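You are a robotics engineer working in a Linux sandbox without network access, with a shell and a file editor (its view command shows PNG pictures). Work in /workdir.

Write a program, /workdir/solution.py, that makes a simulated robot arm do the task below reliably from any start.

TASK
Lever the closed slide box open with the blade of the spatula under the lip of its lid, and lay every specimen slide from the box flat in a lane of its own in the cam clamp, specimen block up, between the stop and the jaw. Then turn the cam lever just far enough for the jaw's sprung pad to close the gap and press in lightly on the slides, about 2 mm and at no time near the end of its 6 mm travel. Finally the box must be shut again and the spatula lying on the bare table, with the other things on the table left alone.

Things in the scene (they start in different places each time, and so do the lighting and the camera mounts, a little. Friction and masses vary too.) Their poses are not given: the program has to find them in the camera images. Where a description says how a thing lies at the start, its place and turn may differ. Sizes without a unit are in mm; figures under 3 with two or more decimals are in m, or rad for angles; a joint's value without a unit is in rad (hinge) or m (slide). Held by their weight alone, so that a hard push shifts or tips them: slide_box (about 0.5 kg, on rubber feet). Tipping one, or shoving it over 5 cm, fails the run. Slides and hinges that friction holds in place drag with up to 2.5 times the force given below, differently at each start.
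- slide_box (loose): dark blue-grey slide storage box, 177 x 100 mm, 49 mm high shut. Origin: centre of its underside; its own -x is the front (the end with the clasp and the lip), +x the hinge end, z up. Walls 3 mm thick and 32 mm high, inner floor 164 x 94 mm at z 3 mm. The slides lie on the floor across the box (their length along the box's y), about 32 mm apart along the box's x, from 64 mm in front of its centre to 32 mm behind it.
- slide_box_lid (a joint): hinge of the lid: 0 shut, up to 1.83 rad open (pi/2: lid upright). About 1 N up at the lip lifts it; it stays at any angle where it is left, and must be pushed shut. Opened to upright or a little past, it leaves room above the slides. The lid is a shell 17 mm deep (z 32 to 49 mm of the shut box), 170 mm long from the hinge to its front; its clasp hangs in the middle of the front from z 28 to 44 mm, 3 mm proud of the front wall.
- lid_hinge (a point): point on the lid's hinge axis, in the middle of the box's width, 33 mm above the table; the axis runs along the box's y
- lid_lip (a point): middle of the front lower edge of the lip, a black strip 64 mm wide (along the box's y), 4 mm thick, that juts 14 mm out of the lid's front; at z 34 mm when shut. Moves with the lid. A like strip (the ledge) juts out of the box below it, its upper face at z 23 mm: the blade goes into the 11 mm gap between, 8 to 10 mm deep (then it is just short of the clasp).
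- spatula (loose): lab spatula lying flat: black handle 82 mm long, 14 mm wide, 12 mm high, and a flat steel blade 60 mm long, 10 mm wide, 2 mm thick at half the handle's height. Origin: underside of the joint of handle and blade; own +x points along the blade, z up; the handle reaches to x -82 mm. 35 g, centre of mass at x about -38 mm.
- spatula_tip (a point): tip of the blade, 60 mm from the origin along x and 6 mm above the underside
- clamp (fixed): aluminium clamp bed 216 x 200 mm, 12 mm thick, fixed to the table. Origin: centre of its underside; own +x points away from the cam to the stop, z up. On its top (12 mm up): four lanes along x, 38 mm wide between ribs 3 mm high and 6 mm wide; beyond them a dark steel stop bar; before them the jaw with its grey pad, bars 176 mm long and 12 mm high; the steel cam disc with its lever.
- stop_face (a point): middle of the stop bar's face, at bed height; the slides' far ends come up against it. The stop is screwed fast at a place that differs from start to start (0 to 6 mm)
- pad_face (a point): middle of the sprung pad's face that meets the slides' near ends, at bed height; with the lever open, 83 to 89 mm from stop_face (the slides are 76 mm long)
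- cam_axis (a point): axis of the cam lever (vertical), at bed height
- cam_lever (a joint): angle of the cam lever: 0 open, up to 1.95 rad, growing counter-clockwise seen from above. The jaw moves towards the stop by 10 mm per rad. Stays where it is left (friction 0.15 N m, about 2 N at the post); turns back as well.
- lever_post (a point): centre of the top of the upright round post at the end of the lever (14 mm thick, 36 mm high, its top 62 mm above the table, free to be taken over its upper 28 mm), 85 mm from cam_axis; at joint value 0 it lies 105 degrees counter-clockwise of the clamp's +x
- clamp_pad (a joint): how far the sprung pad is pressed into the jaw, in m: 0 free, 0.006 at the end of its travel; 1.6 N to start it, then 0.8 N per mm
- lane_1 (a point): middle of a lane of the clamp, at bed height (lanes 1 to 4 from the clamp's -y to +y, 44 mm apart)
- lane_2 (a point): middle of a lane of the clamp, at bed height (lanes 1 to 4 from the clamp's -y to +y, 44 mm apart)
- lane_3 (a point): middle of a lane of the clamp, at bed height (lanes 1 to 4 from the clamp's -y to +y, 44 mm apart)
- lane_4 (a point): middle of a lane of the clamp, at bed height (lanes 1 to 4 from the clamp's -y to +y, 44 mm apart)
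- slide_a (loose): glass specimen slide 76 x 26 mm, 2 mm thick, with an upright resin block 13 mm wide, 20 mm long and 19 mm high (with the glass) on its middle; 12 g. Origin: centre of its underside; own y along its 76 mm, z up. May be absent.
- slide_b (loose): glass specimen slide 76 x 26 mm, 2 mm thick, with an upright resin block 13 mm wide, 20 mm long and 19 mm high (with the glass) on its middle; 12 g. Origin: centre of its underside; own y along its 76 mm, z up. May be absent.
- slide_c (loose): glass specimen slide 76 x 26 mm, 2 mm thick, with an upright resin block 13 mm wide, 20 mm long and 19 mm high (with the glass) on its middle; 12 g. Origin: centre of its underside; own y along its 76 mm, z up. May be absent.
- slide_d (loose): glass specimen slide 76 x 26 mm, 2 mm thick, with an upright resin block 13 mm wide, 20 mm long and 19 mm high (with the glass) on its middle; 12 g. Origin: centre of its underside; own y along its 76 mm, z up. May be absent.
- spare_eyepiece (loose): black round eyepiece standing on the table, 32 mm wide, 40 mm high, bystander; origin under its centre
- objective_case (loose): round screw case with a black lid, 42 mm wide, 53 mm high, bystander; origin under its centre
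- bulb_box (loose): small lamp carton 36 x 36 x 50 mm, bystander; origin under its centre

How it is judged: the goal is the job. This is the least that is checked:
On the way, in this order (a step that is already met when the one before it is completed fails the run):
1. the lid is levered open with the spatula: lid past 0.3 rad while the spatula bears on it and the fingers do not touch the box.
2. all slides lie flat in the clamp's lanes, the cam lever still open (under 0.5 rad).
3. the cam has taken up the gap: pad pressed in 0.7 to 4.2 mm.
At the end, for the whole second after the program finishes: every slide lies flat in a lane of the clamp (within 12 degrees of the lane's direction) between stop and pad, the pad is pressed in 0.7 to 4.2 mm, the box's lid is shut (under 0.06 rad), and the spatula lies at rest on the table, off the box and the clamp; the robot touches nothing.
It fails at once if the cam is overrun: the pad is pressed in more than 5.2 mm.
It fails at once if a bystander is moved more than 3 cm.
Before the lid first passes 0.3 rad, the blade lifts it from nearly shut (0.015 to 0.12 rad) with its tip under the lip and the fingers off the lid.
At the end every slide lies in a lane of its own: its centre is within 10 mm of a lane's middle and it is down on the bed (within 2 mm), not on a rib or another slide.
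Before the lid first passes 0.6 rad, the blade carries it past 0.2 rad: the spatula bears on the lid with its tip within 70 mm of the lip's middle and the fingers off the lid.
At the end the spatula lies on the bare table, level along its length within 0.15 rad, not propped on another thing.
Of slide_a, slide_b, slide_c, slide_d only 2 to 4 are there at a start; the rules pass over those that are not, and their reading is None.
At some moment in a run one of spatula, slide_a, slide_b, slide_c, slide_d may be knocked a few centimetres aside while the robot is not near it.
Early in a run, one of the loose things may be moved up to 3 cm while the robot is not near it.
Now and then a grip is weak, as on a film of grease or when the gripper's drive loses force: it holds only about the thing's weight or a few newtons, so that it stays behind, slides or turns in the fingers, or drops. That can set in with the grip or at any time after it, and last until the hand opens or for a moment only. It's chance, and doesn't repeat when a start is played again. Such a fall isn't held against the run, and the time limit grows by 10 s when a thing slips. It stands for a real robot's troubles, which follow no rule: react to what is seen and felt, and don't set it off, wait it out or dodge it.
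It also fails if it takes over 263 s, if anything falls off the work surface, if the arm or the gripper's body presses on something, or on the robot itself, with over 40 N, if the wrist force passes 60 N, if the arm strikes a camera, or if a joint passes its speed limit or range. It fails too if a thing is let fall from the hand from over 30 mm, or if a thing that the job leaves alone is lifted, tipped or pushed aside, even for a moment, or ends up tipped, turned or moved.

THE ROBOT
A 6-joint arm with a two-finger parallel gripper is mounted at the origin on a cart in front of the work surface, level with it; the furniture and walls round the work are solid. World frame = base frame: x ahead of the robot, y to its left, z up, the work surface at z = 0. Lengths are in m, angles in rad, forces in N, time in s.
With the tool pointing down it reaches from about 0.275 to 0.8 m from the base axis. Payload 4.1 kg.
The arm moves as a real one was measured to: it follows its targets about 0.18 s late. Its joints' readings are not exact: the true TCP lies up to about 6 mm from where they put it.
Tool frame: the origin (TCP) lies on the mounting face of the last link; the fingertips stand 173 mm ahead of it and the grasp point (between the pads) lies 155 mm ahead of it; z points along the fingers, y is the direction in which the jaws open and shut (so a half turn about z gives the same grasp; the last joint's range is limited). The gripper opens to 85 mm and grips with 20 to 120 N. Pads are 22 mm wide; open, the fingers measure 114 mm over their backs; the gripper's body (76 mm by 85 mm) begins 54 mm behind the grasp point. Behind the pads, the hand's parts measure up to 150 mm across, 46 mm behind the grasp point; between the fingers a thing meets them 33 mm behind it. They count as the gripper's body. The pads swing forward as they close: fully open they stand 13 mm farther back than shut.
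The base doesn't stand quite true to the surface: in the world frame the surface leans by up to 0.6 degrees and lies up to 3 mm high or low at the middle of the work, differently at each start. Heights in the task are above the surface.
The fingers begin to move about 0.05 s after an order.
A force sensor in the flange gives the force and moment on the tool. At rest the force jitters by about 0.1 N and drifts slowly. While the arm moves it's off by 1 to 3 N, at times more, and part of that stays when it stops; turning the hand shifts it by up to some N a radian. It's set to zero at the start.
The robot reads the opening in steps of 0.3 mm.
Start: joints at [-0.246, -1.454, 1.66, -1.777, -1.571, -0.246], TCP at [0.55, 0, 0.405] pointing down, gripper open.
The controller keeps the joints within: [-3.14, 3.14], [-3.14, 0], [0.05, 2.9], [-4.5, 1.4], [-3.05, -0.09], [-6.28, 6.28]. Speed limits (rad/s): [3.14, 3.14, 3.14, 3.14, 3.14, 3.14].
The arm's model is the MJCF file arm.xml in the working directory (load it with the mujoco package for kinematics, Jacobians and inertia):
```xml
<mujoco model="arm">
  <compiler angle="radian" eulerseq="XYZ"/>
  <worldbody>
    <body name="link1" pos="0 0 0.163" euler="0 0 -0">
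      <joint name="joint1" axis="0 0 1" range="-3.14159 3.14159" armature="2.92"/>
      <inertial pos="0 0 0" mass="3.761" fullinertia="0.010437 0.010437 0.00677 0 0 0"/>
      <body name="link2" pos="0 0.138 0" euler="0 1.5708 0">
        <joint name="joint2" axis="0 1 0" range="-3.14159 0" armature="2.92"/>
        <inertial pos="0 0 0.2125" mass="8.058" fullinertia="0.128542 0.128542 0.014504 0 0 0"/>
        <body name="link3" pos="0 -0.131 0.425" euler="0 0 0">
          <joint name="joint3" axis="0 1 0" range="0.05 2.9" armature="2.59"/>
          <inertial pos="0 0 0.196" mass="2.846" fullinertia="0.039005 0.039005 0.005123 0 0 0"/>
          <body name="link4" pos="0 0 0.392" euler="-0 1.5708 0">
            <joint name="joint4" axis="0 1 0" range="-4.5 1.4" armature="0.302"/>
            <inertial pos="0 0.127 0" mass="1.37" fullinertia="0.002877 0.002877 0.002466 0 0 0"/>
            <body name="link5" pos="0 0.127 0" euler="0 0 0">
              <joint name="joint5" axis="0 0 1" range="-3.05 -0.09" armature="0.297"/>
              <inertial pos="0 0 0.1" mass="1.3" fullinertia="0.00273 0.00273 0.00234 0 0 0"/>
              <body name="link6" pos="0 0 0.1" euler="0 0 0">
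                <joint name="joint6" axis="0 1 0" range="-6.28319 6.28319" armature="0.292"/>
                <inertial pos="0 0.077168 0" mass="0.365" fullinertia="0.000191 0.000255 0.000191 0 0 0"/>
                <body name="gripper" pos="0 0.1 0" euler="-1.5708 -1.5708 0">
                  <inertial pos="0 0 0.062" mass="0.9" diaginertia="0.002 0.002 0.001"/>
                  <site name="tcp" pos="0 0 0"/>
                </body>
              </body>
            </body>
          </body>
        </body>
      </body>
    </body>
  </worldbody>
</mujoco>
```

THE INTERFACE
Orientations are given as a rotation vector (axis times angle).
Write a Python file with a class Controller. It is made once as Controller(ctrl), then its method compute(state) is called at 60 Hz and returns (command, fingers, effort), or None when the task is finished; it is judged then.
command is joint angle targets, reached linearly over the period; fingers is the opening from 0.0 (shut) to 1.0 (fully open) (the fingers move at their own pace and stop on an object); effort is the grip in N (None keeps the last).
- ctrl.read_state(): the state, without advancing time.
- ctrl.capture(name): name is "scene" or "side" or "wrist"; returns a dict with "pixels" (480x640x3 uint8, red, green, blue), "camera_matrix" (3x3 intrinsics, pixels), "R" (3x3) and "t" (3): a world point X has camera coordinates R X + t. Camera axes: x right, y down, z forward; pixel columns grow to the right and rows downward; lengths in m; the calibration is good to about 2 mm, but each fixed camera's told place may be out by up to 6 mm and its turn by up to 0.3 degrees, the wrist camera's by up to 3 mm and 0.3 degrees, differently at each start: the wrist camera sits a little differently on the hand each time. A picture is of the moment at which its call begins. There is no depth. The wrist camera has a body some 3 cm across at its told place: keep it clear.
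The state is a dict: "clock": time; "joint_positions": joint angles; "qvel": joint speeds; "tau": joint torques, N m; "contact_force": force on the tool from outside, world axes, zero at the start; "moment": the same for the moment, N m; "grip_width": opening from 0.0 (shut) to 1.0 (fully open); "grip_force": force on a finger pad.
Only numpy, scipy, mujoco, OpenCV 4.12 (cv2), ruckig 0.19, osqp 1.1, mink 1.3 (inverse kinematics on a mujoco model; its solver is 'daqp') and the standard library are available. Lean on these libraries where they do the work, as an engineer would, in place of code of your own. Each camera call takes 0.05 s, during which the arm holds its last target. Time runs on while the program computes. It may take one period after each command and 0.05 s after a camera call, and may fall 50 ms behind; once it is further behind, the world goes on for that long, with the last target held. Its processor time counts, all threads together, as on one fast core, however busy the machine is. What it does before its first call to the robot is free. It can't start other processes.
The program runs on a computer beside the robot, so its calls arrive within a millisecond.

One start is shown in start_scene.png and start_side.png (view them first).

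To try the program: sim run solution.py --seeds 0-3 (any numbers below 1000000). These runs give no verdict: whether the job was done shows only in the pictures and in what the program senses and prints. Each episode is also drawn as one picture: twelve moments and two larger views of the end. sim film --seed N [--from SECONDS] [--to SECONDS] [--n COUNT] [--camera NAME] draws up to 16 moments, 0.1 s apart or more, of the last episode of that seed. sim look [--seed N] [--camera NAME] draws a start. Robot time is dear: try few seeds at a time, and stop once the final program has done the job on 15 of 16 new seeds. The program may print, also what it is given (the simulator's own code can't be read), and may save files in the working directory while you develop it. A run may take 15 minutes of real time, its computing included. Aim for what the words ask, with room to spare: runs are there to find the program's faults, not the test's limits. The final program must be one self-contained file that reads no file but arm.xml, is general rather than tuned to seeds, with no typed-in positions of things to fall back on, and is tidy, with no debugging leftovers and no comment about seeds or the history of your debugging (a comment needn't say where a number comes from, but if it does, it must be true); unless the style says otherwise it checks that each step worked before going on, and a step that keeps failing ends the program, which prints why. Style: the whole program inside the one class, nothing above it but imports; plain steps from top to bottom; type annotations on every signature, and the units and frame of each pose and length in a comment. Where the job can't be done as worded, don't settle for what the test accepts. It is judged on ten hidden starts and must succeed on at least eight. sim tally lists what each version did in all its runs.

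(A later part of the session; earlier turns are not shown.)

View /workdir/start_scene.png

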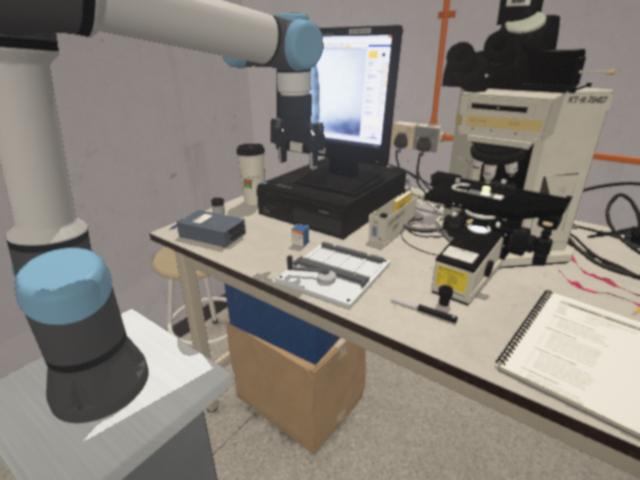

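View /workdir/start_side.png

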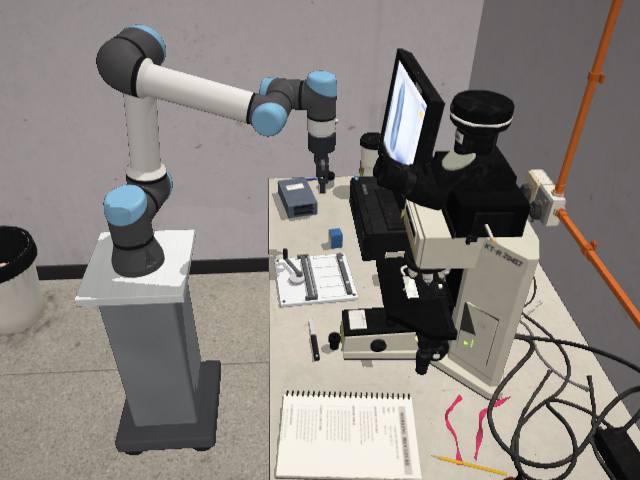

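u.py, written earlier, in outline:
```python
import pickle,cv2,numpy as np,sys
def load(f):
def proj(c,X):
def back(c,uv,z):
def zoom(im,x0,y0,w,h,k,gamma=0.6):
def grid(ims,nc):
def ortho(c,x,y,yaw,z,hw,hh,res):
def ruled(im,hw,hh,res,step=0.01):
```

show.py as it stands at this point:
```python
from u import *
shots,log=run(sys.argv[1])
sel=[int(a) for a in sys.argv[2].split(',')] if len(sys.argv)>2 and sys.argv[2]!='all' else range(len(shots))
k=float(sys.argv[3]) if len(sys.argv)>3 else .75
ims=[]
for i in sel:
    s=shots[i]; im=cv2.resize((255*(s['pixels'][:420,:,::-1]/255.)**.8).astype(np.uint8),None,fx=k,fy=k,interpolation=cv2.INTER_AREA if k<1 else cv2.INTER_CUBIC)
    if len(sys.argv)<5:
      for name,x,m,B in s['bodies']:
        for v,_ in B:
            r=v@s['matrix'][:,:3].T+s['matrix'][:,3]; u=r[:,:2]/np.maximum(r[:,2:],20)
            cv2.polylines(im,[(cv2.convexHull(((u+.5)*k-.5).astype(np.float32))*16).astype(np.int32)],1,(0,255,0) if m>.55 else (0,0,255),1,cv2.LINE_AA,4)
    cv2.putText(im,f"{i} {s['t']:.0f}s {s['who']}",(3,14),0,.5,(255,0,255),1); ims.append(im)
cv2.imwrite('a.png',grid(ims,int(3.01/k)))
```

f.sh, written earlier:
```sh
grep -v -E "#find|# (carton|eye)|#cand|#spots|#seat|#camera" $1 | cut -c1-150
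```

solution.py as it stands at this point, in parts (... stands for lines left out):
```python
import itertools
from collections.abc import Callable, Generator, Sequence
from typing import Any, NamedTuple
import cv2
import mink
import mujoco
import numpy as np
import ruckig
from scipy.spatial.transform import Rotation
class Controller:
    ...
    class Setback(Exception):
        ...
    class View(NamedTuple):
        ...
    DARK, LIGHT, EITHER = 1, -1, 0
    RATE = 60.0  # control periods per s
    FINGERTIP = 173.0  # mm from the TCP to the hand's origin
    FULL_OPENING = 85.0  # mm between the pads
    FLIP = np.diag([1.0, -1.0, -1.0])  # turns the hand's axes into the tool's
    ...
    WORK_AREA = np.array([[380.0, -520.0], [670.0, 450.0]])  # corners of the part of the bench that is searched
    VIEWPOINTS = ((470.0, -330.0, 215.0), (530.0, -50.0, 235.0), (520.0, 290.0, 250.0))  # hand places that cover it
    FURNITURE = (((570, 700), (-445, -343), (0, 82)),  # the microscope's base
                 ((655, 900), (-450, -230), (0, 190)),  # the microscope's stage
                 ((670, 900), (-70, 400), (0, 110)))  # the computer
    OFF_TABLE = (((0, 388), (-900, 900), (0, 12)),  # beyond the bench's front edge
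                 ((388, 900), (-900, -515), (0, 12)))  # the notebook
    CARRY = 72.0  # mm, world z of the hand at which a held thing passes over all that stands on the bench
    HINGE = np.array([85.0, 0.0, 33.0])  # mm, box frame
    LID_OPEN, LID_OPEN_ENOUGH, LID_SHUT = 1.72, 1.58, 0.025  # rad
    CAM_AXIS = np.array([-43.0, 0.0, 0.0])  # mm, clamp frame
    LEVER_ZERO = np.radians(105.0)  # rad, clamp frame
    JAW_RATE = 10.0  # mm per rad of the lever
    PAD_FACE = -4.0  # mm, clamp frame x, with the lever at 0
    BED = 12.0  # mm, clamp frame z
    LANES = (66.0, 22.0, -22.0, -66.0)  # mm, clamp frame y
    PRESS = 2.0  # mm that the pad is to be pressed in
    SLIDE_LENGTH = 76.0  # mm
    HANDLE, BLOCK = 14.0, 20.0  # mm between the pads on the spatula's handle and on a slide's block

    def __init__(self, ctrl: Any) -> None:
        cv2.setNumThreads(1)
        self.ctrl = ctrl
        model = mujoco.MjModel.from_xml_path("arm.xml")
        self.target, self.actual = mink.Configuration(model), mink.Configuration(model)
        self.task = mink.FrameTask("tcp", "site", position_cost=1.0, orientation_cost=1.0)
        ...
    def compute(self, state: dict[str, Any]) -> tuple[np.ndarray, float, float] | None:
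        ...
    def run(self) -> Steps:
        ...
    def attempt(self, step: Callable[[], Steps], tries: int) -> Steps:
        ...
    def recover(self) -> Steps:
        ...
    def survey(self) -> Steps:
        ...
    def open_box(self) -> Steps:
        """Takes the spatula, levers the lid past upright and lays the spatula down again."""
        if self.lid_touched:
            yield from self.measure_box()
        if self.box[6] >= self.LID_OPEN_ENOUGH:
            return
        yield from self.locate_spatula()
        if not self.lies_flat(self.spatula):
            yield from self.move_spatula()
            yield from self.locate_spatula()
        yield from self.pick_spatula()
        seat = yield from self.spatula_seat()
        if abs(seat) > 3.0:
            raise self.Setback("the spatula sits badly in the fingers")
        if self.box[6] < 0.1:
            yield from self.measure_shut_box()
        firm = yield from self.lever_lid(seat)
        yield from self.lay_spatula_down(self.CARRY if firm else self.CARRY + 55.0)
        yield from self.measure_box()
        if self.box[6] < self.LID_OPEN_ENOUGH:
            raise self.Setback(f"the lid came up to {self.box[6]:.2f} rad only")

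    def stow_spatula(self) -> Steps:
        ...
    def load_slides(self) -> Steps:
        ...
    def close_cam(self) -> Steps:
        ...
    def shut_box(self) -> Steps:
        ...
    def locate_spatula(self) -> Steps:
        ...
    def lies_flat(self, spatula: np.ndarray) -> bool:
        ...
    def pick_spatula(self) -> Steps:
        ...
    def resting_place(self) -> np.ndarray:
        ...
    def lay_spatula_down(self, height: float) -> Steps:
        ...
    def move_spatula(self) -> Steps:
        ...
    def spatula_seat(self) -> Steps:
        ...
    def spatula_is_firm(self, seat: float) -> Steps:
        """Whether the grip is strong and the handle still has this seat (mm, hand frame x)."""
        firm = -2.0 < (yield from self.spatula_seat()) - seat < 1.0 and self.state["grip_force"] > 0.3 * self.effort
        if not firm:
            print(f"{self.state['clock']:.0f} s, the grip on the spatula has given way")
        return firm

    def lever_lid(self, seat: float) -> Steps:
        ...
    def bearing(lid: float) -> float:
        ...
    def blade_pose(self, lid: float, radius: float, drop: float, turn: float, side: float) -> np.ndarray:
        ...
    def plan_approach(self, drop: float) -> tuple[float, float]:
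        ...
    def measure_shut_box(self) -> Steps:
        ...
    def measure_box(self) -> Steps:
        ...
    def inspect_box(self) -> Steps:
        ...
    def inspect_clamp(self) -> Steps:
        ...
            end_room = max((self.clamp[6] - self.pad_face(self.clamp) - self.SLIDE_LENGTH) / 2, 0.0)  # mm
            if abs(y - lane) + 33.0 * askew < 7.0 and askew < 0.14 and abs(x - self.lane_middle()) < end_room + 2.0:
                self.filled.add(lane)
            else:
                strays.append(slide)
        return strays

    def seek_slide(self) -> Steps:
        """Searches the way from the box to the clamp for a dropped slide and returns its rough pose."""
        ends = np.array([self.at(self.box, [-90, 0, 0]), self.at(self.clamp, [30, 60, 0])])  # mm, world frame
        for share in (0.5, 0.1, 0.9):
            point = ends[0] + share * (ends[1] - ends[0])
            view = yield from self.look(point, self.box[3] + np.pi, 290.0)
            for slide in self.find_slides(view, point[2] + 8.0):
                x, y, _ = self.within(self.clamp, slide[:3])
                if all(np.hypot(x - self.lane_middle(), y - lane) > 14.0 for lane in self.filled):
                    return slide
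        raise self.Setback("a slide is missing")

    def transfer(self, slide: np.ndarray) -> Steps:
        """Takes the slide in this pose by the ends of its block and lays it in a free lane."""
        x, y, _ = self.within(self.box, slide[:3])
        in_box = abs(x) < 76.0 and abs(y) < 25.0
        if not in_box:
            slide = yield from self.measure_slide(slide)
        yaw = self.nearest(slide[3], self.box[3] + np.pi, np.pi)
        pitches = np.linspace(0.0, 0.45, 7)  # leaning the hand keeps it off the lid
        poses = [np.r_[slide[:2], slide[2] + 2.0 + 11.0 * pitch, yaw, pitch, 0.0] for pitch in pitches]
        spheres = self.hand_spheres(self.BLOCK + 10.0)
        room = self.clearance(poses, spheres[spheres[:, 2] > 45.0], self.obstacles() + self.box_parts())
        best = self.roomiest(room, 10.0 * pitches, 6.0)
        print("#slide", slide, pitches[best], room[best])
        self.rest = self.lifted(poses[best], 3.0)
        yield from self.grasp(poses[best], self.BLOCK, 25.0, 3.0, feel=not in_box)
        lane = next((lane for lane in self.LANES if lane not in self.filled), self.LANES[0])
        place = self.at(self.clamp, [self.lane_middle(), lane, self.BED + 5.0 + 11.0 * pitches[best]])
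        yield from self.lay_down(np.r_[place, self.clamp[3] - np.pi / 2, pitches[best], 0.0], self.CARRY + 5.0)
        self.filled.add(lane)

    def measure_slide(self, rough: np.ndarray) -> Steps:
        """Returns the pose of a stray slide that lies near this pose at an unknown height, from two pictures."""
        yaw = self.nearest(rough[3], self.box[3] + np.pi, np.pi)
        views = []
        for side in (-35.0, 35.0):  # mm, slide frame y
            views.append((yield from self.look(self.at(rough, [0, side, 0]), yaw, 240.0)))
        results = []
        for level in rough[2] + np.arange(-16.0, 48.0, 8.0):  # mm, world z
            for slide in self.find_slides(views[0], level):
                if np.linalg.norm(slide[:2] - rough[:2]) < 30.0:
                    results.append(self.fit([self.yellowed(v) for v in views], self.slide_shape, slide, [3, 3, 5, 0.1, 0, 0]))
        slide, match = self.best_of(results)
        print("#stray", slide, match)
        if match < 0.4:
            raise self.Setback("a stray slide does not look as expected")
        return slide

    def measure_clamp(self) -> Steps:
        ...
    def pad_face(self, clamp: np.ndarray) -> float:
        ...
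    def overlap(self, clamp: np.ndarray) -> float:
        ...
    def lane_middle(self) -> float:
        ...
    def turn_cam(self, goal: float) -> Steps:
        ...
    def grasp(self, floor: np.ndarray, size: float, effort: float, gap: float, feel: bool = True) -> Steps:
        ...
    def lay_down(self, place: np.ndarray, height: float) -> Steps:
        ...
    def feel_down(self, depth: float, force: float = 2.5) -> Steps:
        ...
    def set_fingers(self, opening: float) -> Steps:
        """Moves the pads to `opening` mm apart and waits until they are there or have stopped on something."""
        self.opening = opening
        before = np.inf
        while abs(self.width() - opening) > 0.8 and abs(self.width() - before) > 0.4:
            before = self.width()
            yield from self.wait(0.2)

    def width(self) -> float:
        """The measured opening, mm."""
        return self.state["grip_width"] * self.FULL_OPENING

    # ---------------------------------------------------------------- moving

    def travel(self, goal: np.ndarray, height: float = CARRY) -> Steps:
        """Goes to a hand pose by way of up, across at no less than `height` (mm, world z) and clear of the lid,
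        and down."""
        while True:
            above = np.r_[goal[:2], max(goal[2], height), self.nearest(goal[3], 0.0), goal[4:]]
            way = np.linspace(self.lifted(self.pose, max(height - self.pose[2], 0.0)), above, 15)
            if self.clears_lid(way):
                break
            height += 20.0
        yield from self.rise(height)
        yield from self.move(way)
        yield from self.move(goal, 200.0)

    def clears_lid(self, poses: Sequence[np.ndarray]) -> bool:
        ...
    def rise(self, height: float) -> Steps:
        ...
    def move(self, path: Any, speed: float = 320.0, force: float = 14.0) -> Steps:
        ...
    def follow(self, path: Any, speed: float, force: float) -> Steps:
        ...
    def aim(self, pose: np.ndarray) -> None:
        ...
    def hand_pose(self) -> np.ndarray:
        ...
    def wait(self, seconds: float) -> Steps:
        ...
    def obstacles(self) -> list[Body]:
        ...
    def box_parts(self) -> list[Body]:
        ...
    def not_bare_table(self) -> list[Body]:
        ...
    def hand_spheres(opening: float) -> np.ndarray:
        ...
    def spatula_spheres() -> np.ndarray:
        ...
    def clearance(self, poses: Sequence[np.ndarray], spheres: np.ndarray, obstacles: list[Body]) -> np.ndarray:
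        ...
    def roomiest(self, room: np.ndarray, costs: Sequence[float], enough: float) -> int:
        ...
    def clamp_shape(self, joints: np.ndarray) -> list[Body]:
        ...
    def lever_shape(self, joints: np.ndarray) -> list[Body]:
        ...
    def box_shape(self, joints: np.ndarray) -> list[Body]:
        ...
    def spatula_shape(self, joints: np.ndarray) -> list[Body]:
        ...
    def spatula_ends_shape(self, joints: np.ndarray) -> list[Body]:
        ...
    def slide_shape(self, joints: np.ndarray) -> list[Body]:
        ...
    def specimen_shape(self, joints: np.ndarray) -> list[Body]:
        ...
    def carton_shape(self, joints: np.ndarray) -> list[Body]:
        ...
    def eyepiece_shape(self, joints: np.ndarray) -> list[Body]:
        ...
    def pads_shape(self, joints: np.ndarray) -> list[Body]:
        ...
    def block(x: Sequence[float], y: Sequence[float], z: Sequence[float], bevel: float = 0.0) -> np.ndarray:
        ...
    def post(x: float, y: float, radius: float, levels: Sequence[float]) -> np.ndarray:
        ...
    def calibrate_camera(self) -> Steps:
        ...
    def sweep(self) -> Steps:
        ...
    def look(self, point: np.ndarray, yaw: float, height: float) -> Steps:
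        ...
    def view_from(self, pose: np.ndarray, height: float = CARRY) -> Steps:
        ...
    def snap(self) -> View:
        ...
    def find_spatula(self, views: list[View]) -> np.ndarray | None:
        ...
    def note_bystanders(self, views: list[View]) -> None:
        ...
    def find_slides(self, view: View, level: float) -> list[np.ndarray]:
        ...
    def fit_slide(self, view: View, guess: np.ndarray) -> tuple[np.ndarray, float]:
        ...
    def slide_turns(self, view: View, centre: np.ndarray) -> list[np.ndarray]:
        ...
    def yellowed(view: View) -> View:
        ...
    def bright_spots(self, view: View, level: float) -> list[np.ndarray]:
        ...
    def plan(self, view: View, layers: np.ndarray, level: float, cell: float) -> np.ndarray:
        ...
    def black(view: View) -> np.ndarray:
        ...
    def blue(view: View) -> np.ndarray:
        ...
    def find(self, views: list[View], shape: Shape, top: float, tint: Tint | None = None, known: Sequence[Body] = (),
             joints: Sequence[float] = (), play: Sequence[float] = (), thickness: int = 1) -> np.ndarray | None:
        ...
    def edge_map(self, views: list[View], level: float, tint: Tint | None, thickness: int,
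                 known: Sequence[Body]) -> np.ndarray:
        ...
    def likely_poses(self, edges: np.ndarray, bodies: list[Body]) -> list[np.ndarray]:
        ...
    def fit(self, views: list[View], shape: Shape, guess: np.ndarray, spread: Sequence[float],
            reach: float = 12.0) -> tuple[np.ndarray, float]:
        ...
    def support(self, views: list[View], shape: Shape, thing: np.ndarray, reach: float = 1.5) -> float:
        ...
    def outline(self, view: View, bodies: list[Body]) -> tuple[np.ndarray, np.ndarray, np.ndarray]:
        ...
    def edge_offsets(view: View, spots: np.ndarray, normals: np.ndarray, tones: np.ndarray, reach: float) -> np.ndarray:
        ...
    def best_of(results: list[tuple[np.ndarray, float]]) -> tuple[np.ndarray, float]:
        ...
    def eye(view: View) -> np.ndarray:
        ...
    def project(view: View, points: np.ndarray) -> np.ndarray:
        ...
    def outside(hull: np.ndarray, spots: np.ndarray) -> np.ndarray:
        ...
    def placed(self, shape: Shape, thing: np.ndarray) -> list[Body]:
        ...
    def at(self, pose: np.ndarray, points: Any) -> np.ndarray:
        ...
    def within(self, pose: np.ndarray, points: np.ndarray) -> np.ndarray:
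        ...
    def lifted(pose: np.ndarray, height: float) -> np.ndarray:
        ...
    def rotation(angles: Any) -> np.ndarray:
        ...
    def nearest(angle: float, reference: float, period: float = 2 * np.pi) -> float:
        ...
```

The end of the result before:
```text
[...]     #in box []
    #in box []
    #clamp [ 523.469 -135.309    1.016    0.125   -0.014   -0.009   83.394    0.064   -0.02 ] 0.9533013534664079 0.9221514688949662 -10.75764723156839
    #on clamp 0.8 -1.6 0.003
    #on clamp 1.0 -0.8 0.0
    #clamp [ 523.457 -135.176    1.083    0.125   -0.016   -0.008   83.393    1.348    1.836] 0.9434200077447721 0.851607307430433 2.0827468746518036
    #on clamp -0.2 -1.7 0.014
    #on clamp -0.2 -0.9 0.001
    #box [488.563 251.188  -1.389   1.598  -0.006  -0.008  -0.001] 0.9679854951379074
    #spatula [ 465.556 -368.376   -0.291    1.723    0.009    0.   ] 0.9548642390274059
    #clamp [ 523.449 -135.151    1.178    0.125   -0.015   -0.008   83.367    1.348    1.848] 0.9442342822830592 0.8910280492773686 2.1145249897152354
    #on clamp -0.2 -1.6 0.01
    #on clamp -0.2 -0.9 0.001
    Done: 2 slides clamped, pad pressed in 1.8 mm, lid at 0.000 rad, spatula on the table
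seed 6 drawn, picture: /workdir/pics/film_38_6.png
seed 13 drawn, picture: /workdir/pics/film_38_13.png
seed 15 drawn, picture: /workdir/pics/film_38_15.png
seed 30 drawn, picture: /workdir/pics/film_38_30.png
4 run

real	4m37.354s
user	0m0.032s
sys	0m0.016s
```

```bash
cd /workdir && grep -E "^seed|#seat|given" o.txt | tr '\n' ' '; python - <<'E'
from u import *
for k in ('34918','36082'):
    S,L=run(k); m=(L[:,0]>14)&(L[:,0]<34); print(k); print(L[m][::45][:,[0,3,10,11]].round(1).tolist())
E
```

View /workdir/pics/film_38_15.png

```text
seed 6: ran (151.17 s, 8.1 s of it while the program computed)     #seat -0.2 12     #seat -0.6 12     26 s, the grip on the spatula has given way     #seat 0.3 81     #seat -0.1 81     #seat 0.2 81     #seat -0.0 81     #seat -0.2 81     #seat -0.4 81 seed 13: ran (142.32 s, 8.12 s of it while the program computed)     #seat -0.0 76     #seat -0.3 76     #seat 0.2 76     #seat -0.0 76     #seat -0.6 76     #seat -0.8 76 seed 15: ran (177.35 s, 10.83 s of it while the program computed)     #seat 0.9 80     #seat 2.0 79     26 s, the grip on the spatula has given way     #seat 1.0 82     #seat 0.6 82     #seat 0.8 81     #seat 0.7 82     #seat 0.5 82     #seat 0.3 82 seed 30: ran (109.93 s, 6.13 s of it while the program computed)     #seat -0.0 76     #seat -0.5 76     #seat 0.1 76     #seat -0.3 76     #seat -0.6 76     #seat -1.1 76 seed 6 drawn, picture: /workdir/pics/film_38_6.png seed 13 drawn, picture: /workdir/pics/film_38_13.png seed 15 drawn, picture: /workdir/pics/film_38_15.png seed 30 drawn, picture: /workdir/pics/film_38_30.png 34918
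[[14.0, 81.9, 30.9, 0.0], [14.8, 50.6, 24.1, 0.0], [15.5, 27.6, 24.1, 0.0], [16.3, 14.9, 24.1, 0.0], [17.0, 9.7, 24.1, 0.0], [17.8, 5.9, 24.1, 1.7], [18.5, 8.5, 13.5, 13.0], [19.3, 59.4, 13.5, 12.1], [20.1, 74.6, 13.5, 12.1], [20.8, 102.2, 13.5, 12.1], [21.6, 130.8, 13.5, 12.1], [22.3, 152.2, 13.5, 12.1], [24.0, 134.2, 13.5, 12.1], [24.7, 77.0, 13.5, 12.1], [25.5, 43.3, 13.5, 12.1], [26.3, 114.0, 13.5, 12.1], [27.0, 127.0, 13.5, 12.1], [27.8, 127.0, 13.5, 12.1], [28.5, 127.0, 13.5, 12.1], [29.3, 34.9, 13.5, 12.1], [30.0, 23.9, 13.5, 12.1], [30.8, 11.1, 13.5, 12.1], [31.5, 6.9, 13.5, 12.1], [32.3, 3.1, 13.5, 12.1], [33.0, 60.1, 24.1, 0.0], [33.8, 87.2, 75.5, 0.0]]
36082
[[14.0, 92.3, 85.0, 0.0], [14.8, 72.0, 24.1, 0.0], [15.5, 24.6, 24.1, 0.0], [16.3, 12.9, 24.1, 0.0], [17.0, 1.6, 24.1, 0.0], [17.8, -0.8, 24.1, 0.0], [18.5, -0.8, 24.1, 0.0], [19.3, 2.4, 11.2, 79.9], [20.0, 72.0, 11.2, 79.8], [20.8, 86.6, 11.2, 79.8], [21.6, 112.3, 10.4, 79.0], [22.3, 138.0, 10.4, 79.0], [23.1, 148.6, 10.4, 79.0], [24.9, 110.0, 10.4, 79.0], [25.7, 76.8, 10.4, 79.0], [26.4, 38.1, 10.4, 79.0], [27.2, 126.6, 10.4, 79.0], [28.0, 127.0, 10.4, 79.0], [28.7, 127.0, 10.4, 79.0], [29.5, 126.8, 10.4, 79.0], [30.2, 23.4, 10.4, 79.0], [31.0, 13.9, 10.4, 79.0], [31.7, 1.2, 10.4, 79.2], [32.5, 59.6, 24.1, 0.0], [33.2, 86.6, 75.5, 0.0], [34.0, 142.9, 85.0, 0.0]]
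```

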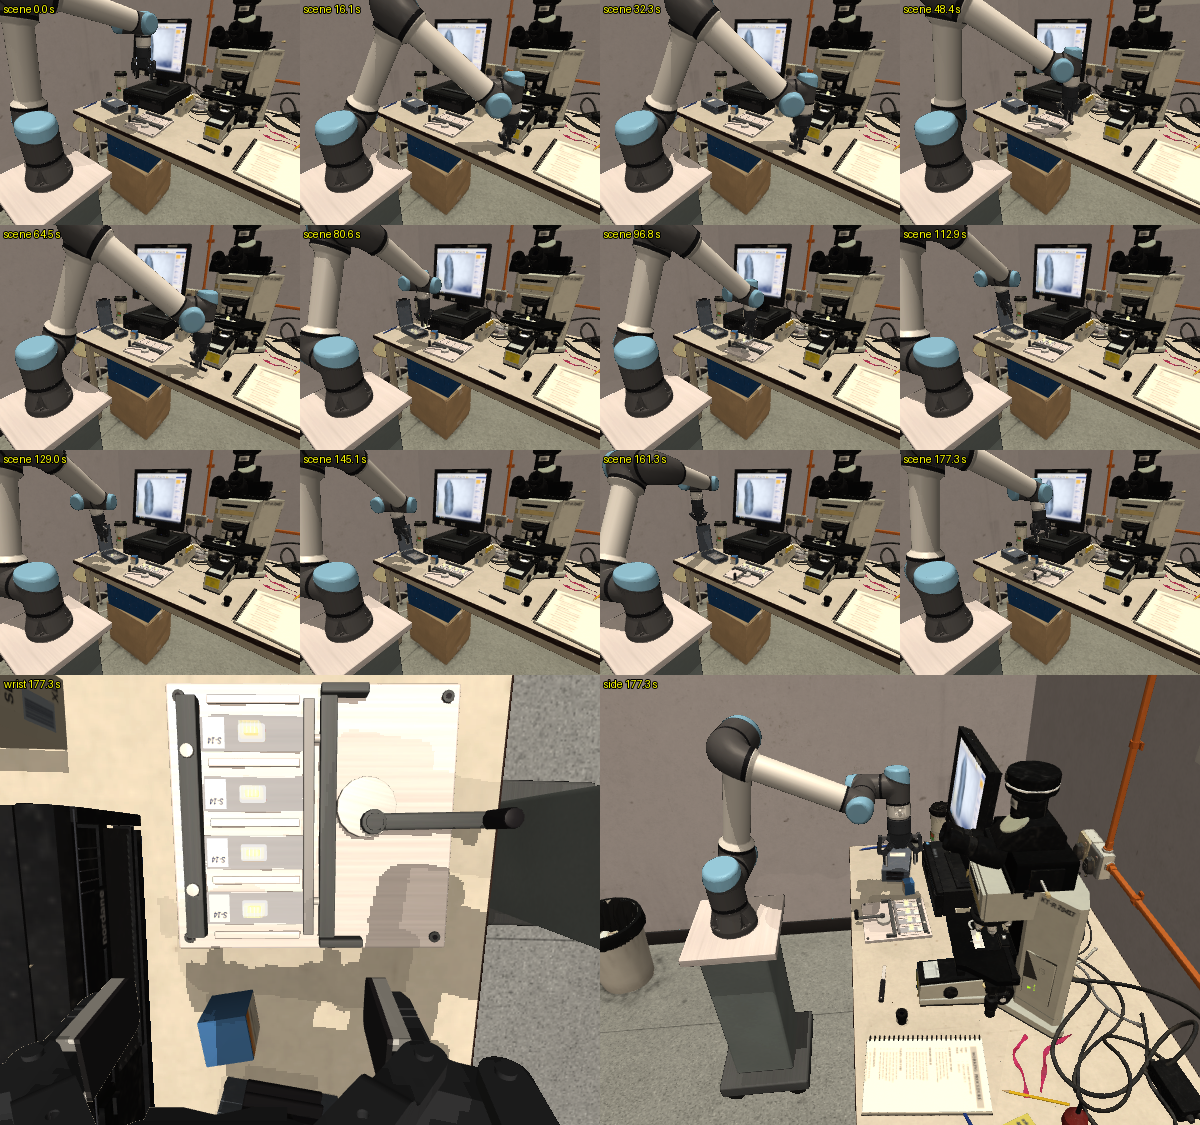

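```bash
cd /workdir && python - <<'E'
s=open('solution.py').read()
def rep(a,b):
    global s
    assert s.count(a)==1,(s.count(a),a)
    s=s.replace(a,b)
rep('''        if abs(seat) > 3.0:
''','''        if abs(seat) > 3.0 or self.grip_is_weak():
''')
rep('''- seat < 1.0 and self.state["grip_force"] > 0.3 * self.effort''','''- seat < 1.0 and not self.grip_is_weak()''')
rep('''    def width(self) -> float:''','''    def grip_is_weak(self) -> bool:
        """Whether the pads press with far less than the force ordered."""
        return self.state["grip_force"] < 0.3 * self.effort

    def width(self) -> float:''')
open('solution.py','w').write(s)
E
cat > droptail.py <<'E'

Dev = Controller
class Controller(Dev):
    plan = None; until = -1; armed = True; count = 0
    def compute(self, state):
        r = super().compute(state)
        if r is None: return r
        t = state['clock']
        if self.drops is None: self.drops = list(DROPS[int(1e5 * abs(self.ctrl.capture('scene')['t'][0])) % len(DROPS)])
        if self.drops and self.held == self.drops[0][0] and t > self.until + 3:
            hand = self.hand_pose()
            y = self.within(self.clamp, hand[:3])[1]; yb = self.within(self.clamp, self.at(self.box, [-100, 0, 0]))[1]
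            kind, where, v = self.drops[0]
            go = {'clamp': y < v if kind == 20 else y > v, 'box': y < yb + v and hand[2] > 60, 'lid': hand[2] > v and self.lid_touched}[where]
            if go:
                print('DROP', round(t, 1), self.drops.pop(0), hand[:3]); self.until = t + 0.12
        if t < self.until: return r[0], (self.held + 4) / 85, r[2]
        return r
Controller.plan = Dev.plan
Controller.drops = None
E
(cat solution.py devtail.py droptail.py; echo "DROPS=[[(20,'box',-25),(20,'clamp',110),(20,'box',25),(20,'clamp',50)]]") > dev.py; time sim run dev.py --seeds 7,8 > o.txt 2>&1; sh f.sh o.txt | grep -v -E "#clamp|#laid"
```

```text
seed 7: ran (132.52 s, 11.18 s of it while the program computed)
  peaks (forces smoothed over 0.04 s; joint_speed as a share of its limit): {'wrist_N': 6.53, 'joint_speed': 0.58}
  printed:
    key 35950
    #spatula [ 515.239 -399.797   -2.788    1.479   -0.002    0.   ] 0.9412140911584086
    #pick -38.0 -0.19999999999999998 7.854603361598265
    #touch 1.7154662027727552
    20 s, open_box: the spatula sits badly in the fingers
    #spatula [ 484.902 -379.857   -2.821    1.481    0.001    0.   ] 0.9568880046066277
    #pick -38.0 0.0 19.168445550319916
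    #touch 1.9578568392261402
    #shut box [547.973 258.946   4.429   1.475  -0.011  -0.      0.   ] 0.9630464650076309
    #approach (np.float64(-0.17453292519943295), 0.0) 15.683339878830175
    #box [547.687 259.599   4.493   1.475  -0.011  -0.001   1.718] 0.8586281983153677
    #in box [[-69.4, 8.4, 3.8], [33.6, 2.9, 2.6]]
    #slide [532.689 191.309   7.493   1.468   0.      0.   ] 0.0 12.049178412450559
    DROP 67.2 (20, 'box', -25) [538.467 129.632  77.011]
    68 s, load_slides: it slipped out of the fingers
    #in box [[33.7, 3.1, 2.6]]
    #slide [547.838 293.404   7.493   1.473   0.      0.   ] 0.0 6.063431349178927
    DROP 79.6 (20, 'clamp', 110) [555.88  -43.057  77.002]
    80 s, load_slides: it slipped out of the fingers
    #on clamp -1.3 3.2 0.073
    #in box []
    #in box [[-178.1, -2.1, 4.9]]
    #stray [532.27   79.417   2.053   1.977   0.      0.   ] 0.810976074751634
    89 s, load_slides: there is no room for the hand
    #on clamp -1.4 3.2 0.076
    #in box []
    #in box [[-178.1, -2.1, 4.9]]
    #stray [532.254  79.422   2.123   1.978   0.      0.   ] 0.8250501001670715
    99 s, load_slides: there is no room for the hand
    #on clamp -1.4 3.2 0.075
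    #in box []
    #in box [[-178.1, -2.1, 4.9]]
    #stray [532.248  79.437   1.897   1.977   0.      0.   ] 0.8188197674299642
    110 s, load_slides: there is no room for the hand
    #on clamp -1.4 3.2 0.074
    #in box []
    #in box [[-178.1, -2.1, 4.9]]
    #stray [532.276  79.414   1.995   1.976   0.      0.   ] 0.8168614949774516
    120 s, load_slides: there is no room for the hand
    #on clamp -1.4 3.2 0.074
    #in box []
    #in box [[-178.1, -2.1, 4.9]]
    #stray [532.253  79.405   2.011   1.978   0.      0.   ] 0.817509527055898
    130 s, load_slides: there is no room for the hand
    Gave up: load_slides: there is no room for the hand (7 tries)
seed 8: ran (180.04 s, 13.79 s of it while the program computed)
  peaks (forces smoothed over 0.04 s; joint_speed as a share of its limit): {'wrist_N': 9.01, 'joint_speed': 0.6}
  printed:
    key 36186
    #spatula [ 449.573 -390.611   -0.488    1.446    0.004    0.   ] 0.9409021571513286
    #pick -38.0 0.0 21.916036032118555
    #touch 1.8319901928086928
    #shut box [506.105 235.228   0.587   1.661  -0.002   0.      0.   ] 0.9658988597438176
    #approach (np.float64(0.0), 0.0) 20.87079815817293
    #box [505.348 237.431   0.633   1.661  -0.002   0.002   1.708] 0.8645924136182696
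    #in box [[-64.6, -1.8, 3.1], [-3.3, -4.1, 3.0], [-36.1, -0.7, 3.1], [67.3, -1.5, 2.9]]
    #slide [512.963 173.289   3.633   1.623   0.      0.   ] 0.0 12.71010828310564
    DROP 52.5 (20, 'box', -25) [524.912 111.999  77.011]
    53 s, load_slides: it slipped out of the fingers
    #in box [[-3.2, -4.1, 3.0], [-35.8, -0.7, 3.1], [67.3, -1.5, 2.9], [-177.0, -13.4, 3.4]]
    #slide [509.274 201.831   3.633   1.68    0.      0.   ] 0.0 12.710108283105647
    DROP 64.0 (20, 'clamp', 110) [561.287 -82.989  77.049]
    64 s, load_slides: it slipped out of the fingers
    #on clamp 2.5 -10.9 0.452
    #stray [ 570.435 -137.792   11.777    1.991    0.       0.   ] 0.8117185886806102
    #slide [ 570.435 -137.792   11.777    1.991    0.       0.   ] 0.0 26.529122935378155
    #touch 3.423117667076255
    DROP 74.7 (20, 'box', 25) [ 570.737 -137.949   60.978]
    75 s, load_slides: it slipped out of the fingers
    #on clamp -1.6 -3.2 0.246
    #stray [ 566.589 -129.664   12.555    1.784    0.       0.   ] 0.8124402317540712
    #slide [ 566.589 -129.664   12.555    1.784    0.       0.   ] 0.0 27.228699044725772
    #touch 2.067370587875839
    #on clamp -0.5 -0.4 0.002
    #in box [[-3.2, -4.1, 3.0], [67.3, -1.5, 2.9], [-177.0, -13.4, 3.4]]
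    #slide [509.696 234.57    3.633   1.648   0.      0.   ] 0.0 12.710108283105647
    DROP 102.4 (20, 'clamp', 50) [ 563.577 -145.058   77.02 ]
    103 s, load_slides: it slipped out of the fingers
    #on clamp -0.5 -0.3 0.007
    #on clamp 0.4 0.5 0.002
    #in box [[67.3, -1.5, 2.9], [-177.1, -13.4, 3.4]]
    #slide [500.769 304.539   3.633   1.646   0.      0.   ] 0.3 5.274517340342413
    #on clamp -0.4 -0.4 0.003
    #on clamp 0.4 0.7 0.001
    #on clamp -0.1 1.3 0.005
    #in box [[-177.0, -13.4, 3.4]]
    #in box [[-177.9, -13.6, 3.4]]
    #stray [534.917  60.386  -0.124   1.705   0.      0.   ] 0.8521577093610874
    #slide [534.917  60.386  -0.124   1.705   0.      0.   ] 0.0 11.166807629193677
    #touch 0.4191013717325536
    #on clamp -0.5 -0.1 0.002
    #on clamp 0.4 0.8 0.003
    #on clamp -0.2 1.2 0.006
    #on clamp -0.2 0.8 0.005
    #in box []
    #in box []
    #on clamp -0.4 -0.2 0.0
    #on clamp 0.4 0.7 0.001
    #on clamp -0.2 1.3 0.005
    #on clamp -0.2 0.8 0.003
    #on clamp -0.1 -0.3 0.006
    #on clamp -0.1 0.5 0.002
    #on clamp -0.2 0.6 0.002
    #on clamp -0.2 1.0 0.0
    #box [505.615 235.484   0.735   1.662  -0.003   0.002  -0.003] 0.9714709260766156
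    #spatula [ 450.25  -390.765   -0.676    1.442    0.009    0.   ] 0.9463303594969955
    #on clamp -0.1 0.0 0.003
    #on clamp -0.2 0.5 0.005
    #on clamp -0.2 0.6 0.003
    #on clamp -0.2 1.0 0.006
    Done: 4 slides clamped, pad pressed in 1.9 mm, lid at 0.000 rad, spatula on the table
seed 7 drawn, picture: /workdir/pics/film_40_7.png
seed 8 drawn, picture: /workdir/pics/film_40_8.png
2 run

real	4m59.293s
user	0m0.035s
sys	0m0.016s
```

```bash
cd /workdir && grep carton o.txt | head -3; python - <<'E'
from u import *
S,_=run('35950'); print([(i,s['who'],round(s['t'])) for i,s in enumerate(S)][15:32])
E
python show.py 35950 22,23,24,25,26,27 .75
```

View /workdir/a.png

```text
    #find carton_shape [0.16, 0.86]
    # carton_shape [591.119  68.489   1.182  -2.014   0.      0.   ]
    #find carton_shape []
[(15, 'spatula_seat', 47), (16, 'spatula_seat', 48), (17, 'measure_box', 60), (18, 'inspect_box', 61), (19, 'measure_clamp', 69), (20, 'inspect_box', 71), (21, 'measure_clamp', 81), (22, 'inspect_box', 84), (23, 'inspect_box', 85), (24, 'seek_slide', 87), (25, 'measure_slide', 88), (26, 'measure_slide', 89), (27, 'measure_clamp', 92), (28, 'inspect_box', 94), (29, 'inspect_box', 95), (30, 'seek_slide', 97), (31, 'measure_slide', 98)]
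```

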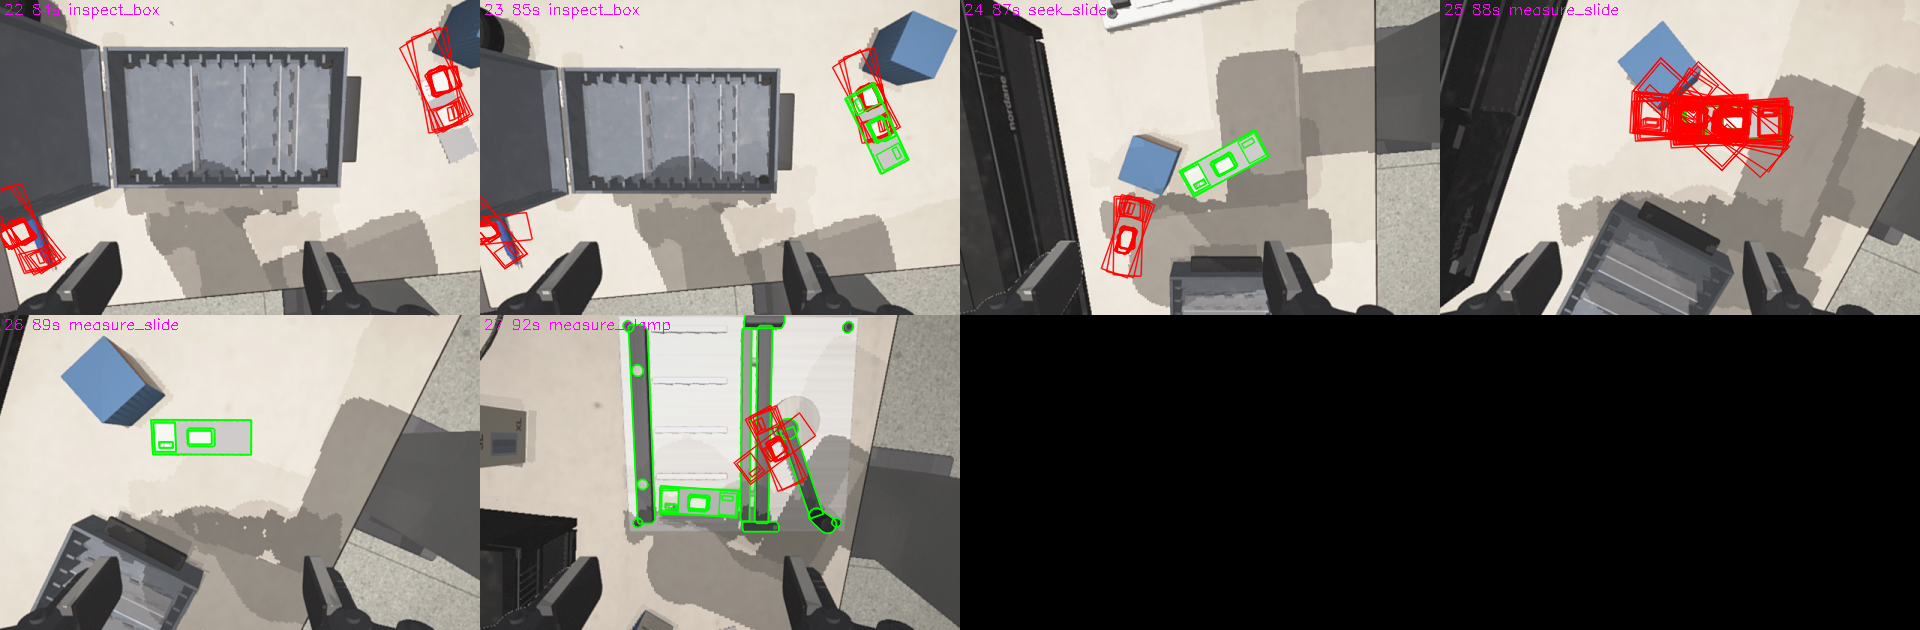

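```bash
cd /workdir && python - <<'E'
s=open('solution.py').read()
def rep(a,b):
    global s
    assert s.count(a)==1,(s.count(a),a)
    s=s.replace(a,b)
a=s.index("    def seek_slide"); b=s.index("    def measure_slide")
s=s[:a]+'''    def seek_slide(self) -> Steps:
        """Searches the way from the box to the clamp for a dropped slide and returns its rough pose."""
        ends = np.array([self.at(self.box, [-90, 0, 0]), self.at(self.clamp, [30, 60, 0])])  # mm, world frame
        for share in (0.5, 0.1, 0.9):
            point = ends[0] + share * (ends[1] - ends[0])
            view = yield from self.look(point, self.box[3] + np.pi, 290.0)
            for height in (2.0, 16.0, 32.0, 50.0):  # mm above the table
                for slide in self.find_slides(view, point[2] + height):
                    x, y, _ = self.within(self.clamp, slide[:3])
                    if all(np.hypot(x - self.lane_middle(), y - lane) > 22.0 for lane in self.filled):
                        return slide
        raise self.Setback("a slide is missing")

    def transfer(self, slide: np.ndarray) -> Steps:
        """Takes the slide in this pose by its block and lays it in a free lane."""
        x, y, _ = self.within(self.box, slide[:3])
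        in_box = abs(x) < 76.0 and abs(y) < 38.0 and slide[2] < self.box[2] + 10.0
        if not in_box:
            slide = yield from self.measure_slide(slide)
        floor, turn = self.plan_slide_grip(slide, in_box)
        self.rest = self.lifted(floor, 3.0)
        yield from self.grasp(floor, self.BLOCK_WIDTH if turn else self.BLOCK_LENGTH, 25.0, 3.0, feel=not in_box)
        lane = next((lane for lane in self.LANES if lane not in self.filled), self.LANES[0])
        place = self.at(self.clamp, [self.lane_middle(), lane, self.BED + self.rest[2] - slide[2]])  # mm, world frame
        yield from self.lay_down(np.r_[place, self.clamp[3] - np.pi / 2 + turn, floor[4:]], self.CARRY + 5.0)
        self.filled.add(lane)

    def plan_slide_grip(self, slide: np.ndarray, in_box: bool) -> tuple[np.ndarray, float]:
        """The hand pose with the fingertips on a slide's glass that has room, leaning if it must, and its turn (rad):
        0 takes the block by its ends, a quarter turn by its sides."""
        yaw = self.nearest(slide[3], self.box[3] + np.pi, np.pi)
        options = list(itertools.product((0.0, -np.pi / 2), np.linspace(-0.45, 0.45, 13)))  # turn, lean
        poses = [np.r_[slide[:2], slide[2] + 2.0 + 11.0 * abs(lean), yaw + turn, lean, 0.0] for turn, lean in options]
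        spheres = self.hand_spheres(self.BLOCK_LENGTH + 10.0)
        room = np.minimum(self.clearance(poses, spheres[spheres[:, 2] > 20.0], self.obstacles()),
                          self.clearance(poses, spheres[spheres[:, 2] > (45.0 if in_box else 20.0)], self.box_parts()))
        best = self.roomiest(room, [10.0 * abs(lean) + 5.0 * abs(turn) for turn, lean in options], 6.0)
        print("#slide", slide, options[best], room[best])
        return poses[best], options[best][0]

'''+s[b:]
rep('''    HANDLE, BLOCK = 14.0, 20.0  # mm between the pads on the spatula's handle and on a slide's block
''','''    BLOCK_LENGTH, BLOCK_WIDTH = 20.0, 13.0  # mm, of a slide's block
    HANDLE = 14.0  # mm, width of the spatula's handle
''')
rep('''            above = np.r_[goal[:2], max(goal[2], height), self.nearest(goal[3], 0.0), goal[4:]]
''','''            above = np.r_[goal[:2], max(goal[2], height), yaw, goal[4:]]
''')
rep('''        and down."""
        while True:''','''        and down."""
        yaw = self.nearest(goal[3], np.clip(self.pose[3], -1.0, 1.0))  # keeps the last joint within its range
        while True:''')
open('solution.py','w').write(s)
E
(cat solution.py devtail.py droptail.py; echo "DROPS=[[(20,'box',-25),(20,'box',-10)],[(14,'clamp',-30),(14,'clamp',180),(20,'box',10)],[(14,'clamp',60),(14,'lid',100),(20,'clamp',90)]]") | sed "s/% len(DROPS)\]/% 1 + {35950:0,36186:1}.get(int(1e5 * abs(self.ctrl.capture('scene')['t'][0])),2)]/" > dev.py; time sim run dev.py --seeds 7,8,9 > o.txt 2>&1; sh f.sh o.txt | grep -v -E "#clamp|#laid"
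```

```text
seed 7: ran (142.91 s, 15.28 s of it while the program computed)
  peaks (forces smoothed over 0.04 s; joint_speed as a share of its limit): {'wrist_N': 10.61, 'joint_speed': 0.58}
  printed:
    key 35950
    #spatula [ 515.245 -399.796   -2.861    1.479   -0.002    0.   ] 0.9407301999374434
    #pick -38.0 -0.19999999999999998 7.848558295097973
    #touch 1.78954944564649
    #shut box [547.983 258.919   4.489   1.475  -0.011  -0.001   0.   ] 0.9631285117269095
    #approach (np.float64(-0.17453292519943295), 0.0) 18.255320755719254
    #box [547.69  259.672   4.533   1.475  -0.011  -0.001   1.717] 0.853206165415603
    #in box [[-69.4, 8.4, 3.7], [33.5, 2.9, 2.6]]
    #slide [532.688 191.325   7.533   1.467   0.      0.   ] (0.0, np.float64(-5.551115123125783e-17)) 12.081628718353443
    51 s, load_slides: it slipped out of the fingers
    #in box [[-69.3, 8.7, 3.7], [33.6, 3.1, 2.6]]
    #slide [532.395 191.473   7.533   1.461   0.      0.   ] (0.0, np.float64(-5.551115123125783e-17)) 12.081628718353443
    DROP 62.2 (20, 'box', -25) [538.235 129.841  77.011]
    63 s, load_slides: it slipped out of the fingers
    #in box [[33.6, 3.2, 2.6]]
    #slide [547.705 293.41    7.533   1.471   0.      0.   ] (0.0, np.float64(-5.551115123125783e-17)) 6.155040519090903
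    DROP 74.2 (20, 'box', -10) [551.828 148.797  77.074]
    75 s, load_slides: it slipped out of the fingers
    #in box []
    #in box [[-178.3, -3.9, 4.9]]
    #stray [534.016  79.126   2.057   1.886   0.      0.   ] 0.8477435916764267
    #slide [534.016  79.126   2.057   1.886   0.      0.   ] (0.0, np.float64(-0.30000000000000004)) 6.722113214490832
    #touch -0.35918065933061705
    #on clamp -0.2 0.0 0.002
    #in box []
    #in box []
    107 s, load_slides: a slide is missing
    #on clamp -0.2 0.1 0.003
    #in box []
    #in box []
    118 s, load_slides: a slide is missing
    #on clamp -0.2 0.0 0.0
    #in box []
    #in box []
    130 s, load_slides: a slide is missing
    #on clamp -0.2 0.1 0.001
    #in box []
    #in box []
    141 s, load_slides: a slide is missing
    Gave up: load_slides: a slide is missing (7 tries)
seed 8: ran (71.92 s, 4.9 s of it while the program computed)
  peaks (forces smoothed over 0.04 s; joint_speed as a share of its limit): {'wrist_N': 8.07, 'joint_speed': 0.6}
  printed:
    key 36186
    #spatula [ 449.577 -390.604   -0.545    1.446    0.002    0.   ] 0.9455435793988523
    #pick -38.0 0.0 21.724088238059835
    #touch 1.9350335794400908
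    20 s, open_box: it slipped out of the fingers
    #spatula [ 450.008 -390.693   -1.254    1.443    0.007    0.   ] 0.942288364490619
    #pick -38.0 0.0 21.23822143064787
    #touch 2.447693412472656
    DROP 30.3 (14, 'clamp', -30) [ 446.533 -214.93    97.608]
    31 s, open_box: it slipped out of the fingers
    39 s, open_box: the spatula is not in sight
    49 s, open_box: the spatula is not in sight
    60 s, open_box: the spatula is not in sight
    70 s, open_box: the spatula is not in sight
    Gave up: open_box: the spatula is not in sight (6 tries)
seed 9: ran (136.8 s, 8.85 s of it while the program computed)
  peaks (forces smoothed over 0.04 s; joint_speed as a share of its limit): {'wrist_N': 61.49, 'joint_speed': 0.59}
  printed:
    key 34803
    #spatula [ 480.465 -392.096    0.897    1.556    0.005    0.   ] 0.9549338951976896
    #pick -38.0 0.0 20.998898262021157
    #touch 1.1036469315859423
    DROP 22.1 (14, 'clamp', 60) [446.634 -10.022 123.473]
    22 s, open_box: it slipped out of the fingers
    #spatula [485.302  65.986  -8.953   0.039  -0.008   0.   ] 0.5393180848142758
    #pick -54.0 -0.15 3.163497723297752
    45 s, open_box: the hand met something
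    #spatula [485.334  65.978  -9.042   0.039  -0.008   0.   ] 0.5453777303685349
    #pick -54.0 -0.15 3.1370097616264445
    68 s, open_box: the hand met something
    #spatula [485.422  66.     -8.957   0.039  -0.006   0.   ] 0.5399553181840033
    #pick -54.0 -0.15 3.040601678754399
    91 s, open_box: the hand met something
    #spatula [485.454  65.988  -9.063   0.039  -0.007   0.   ] 0.5419661753046932
    #pick -54.0 -0.15 3.0245756177745022
    114 s, open_box: the hand met something
    #spatula [485.343  65.994  -8.901   0.039  -0.009   0.   ] 0.5404303802838203
    #pick -54.0 -0.15 3.1779223460544017
    137 s, open_box: the hand met something
    Gave up: open_box: the hand met something (6 tries)
seed 7 drawn, picture: /workdir/pics/film_43_7.png
seed 8 drawn, picture: /workdir/pics/film_43_8.png
seed 9 drawn, picture: /workdir/pics/film_43_9.png
3 run

real	4m2.046s
user	0m0.040s
sys	0m0.004s
```

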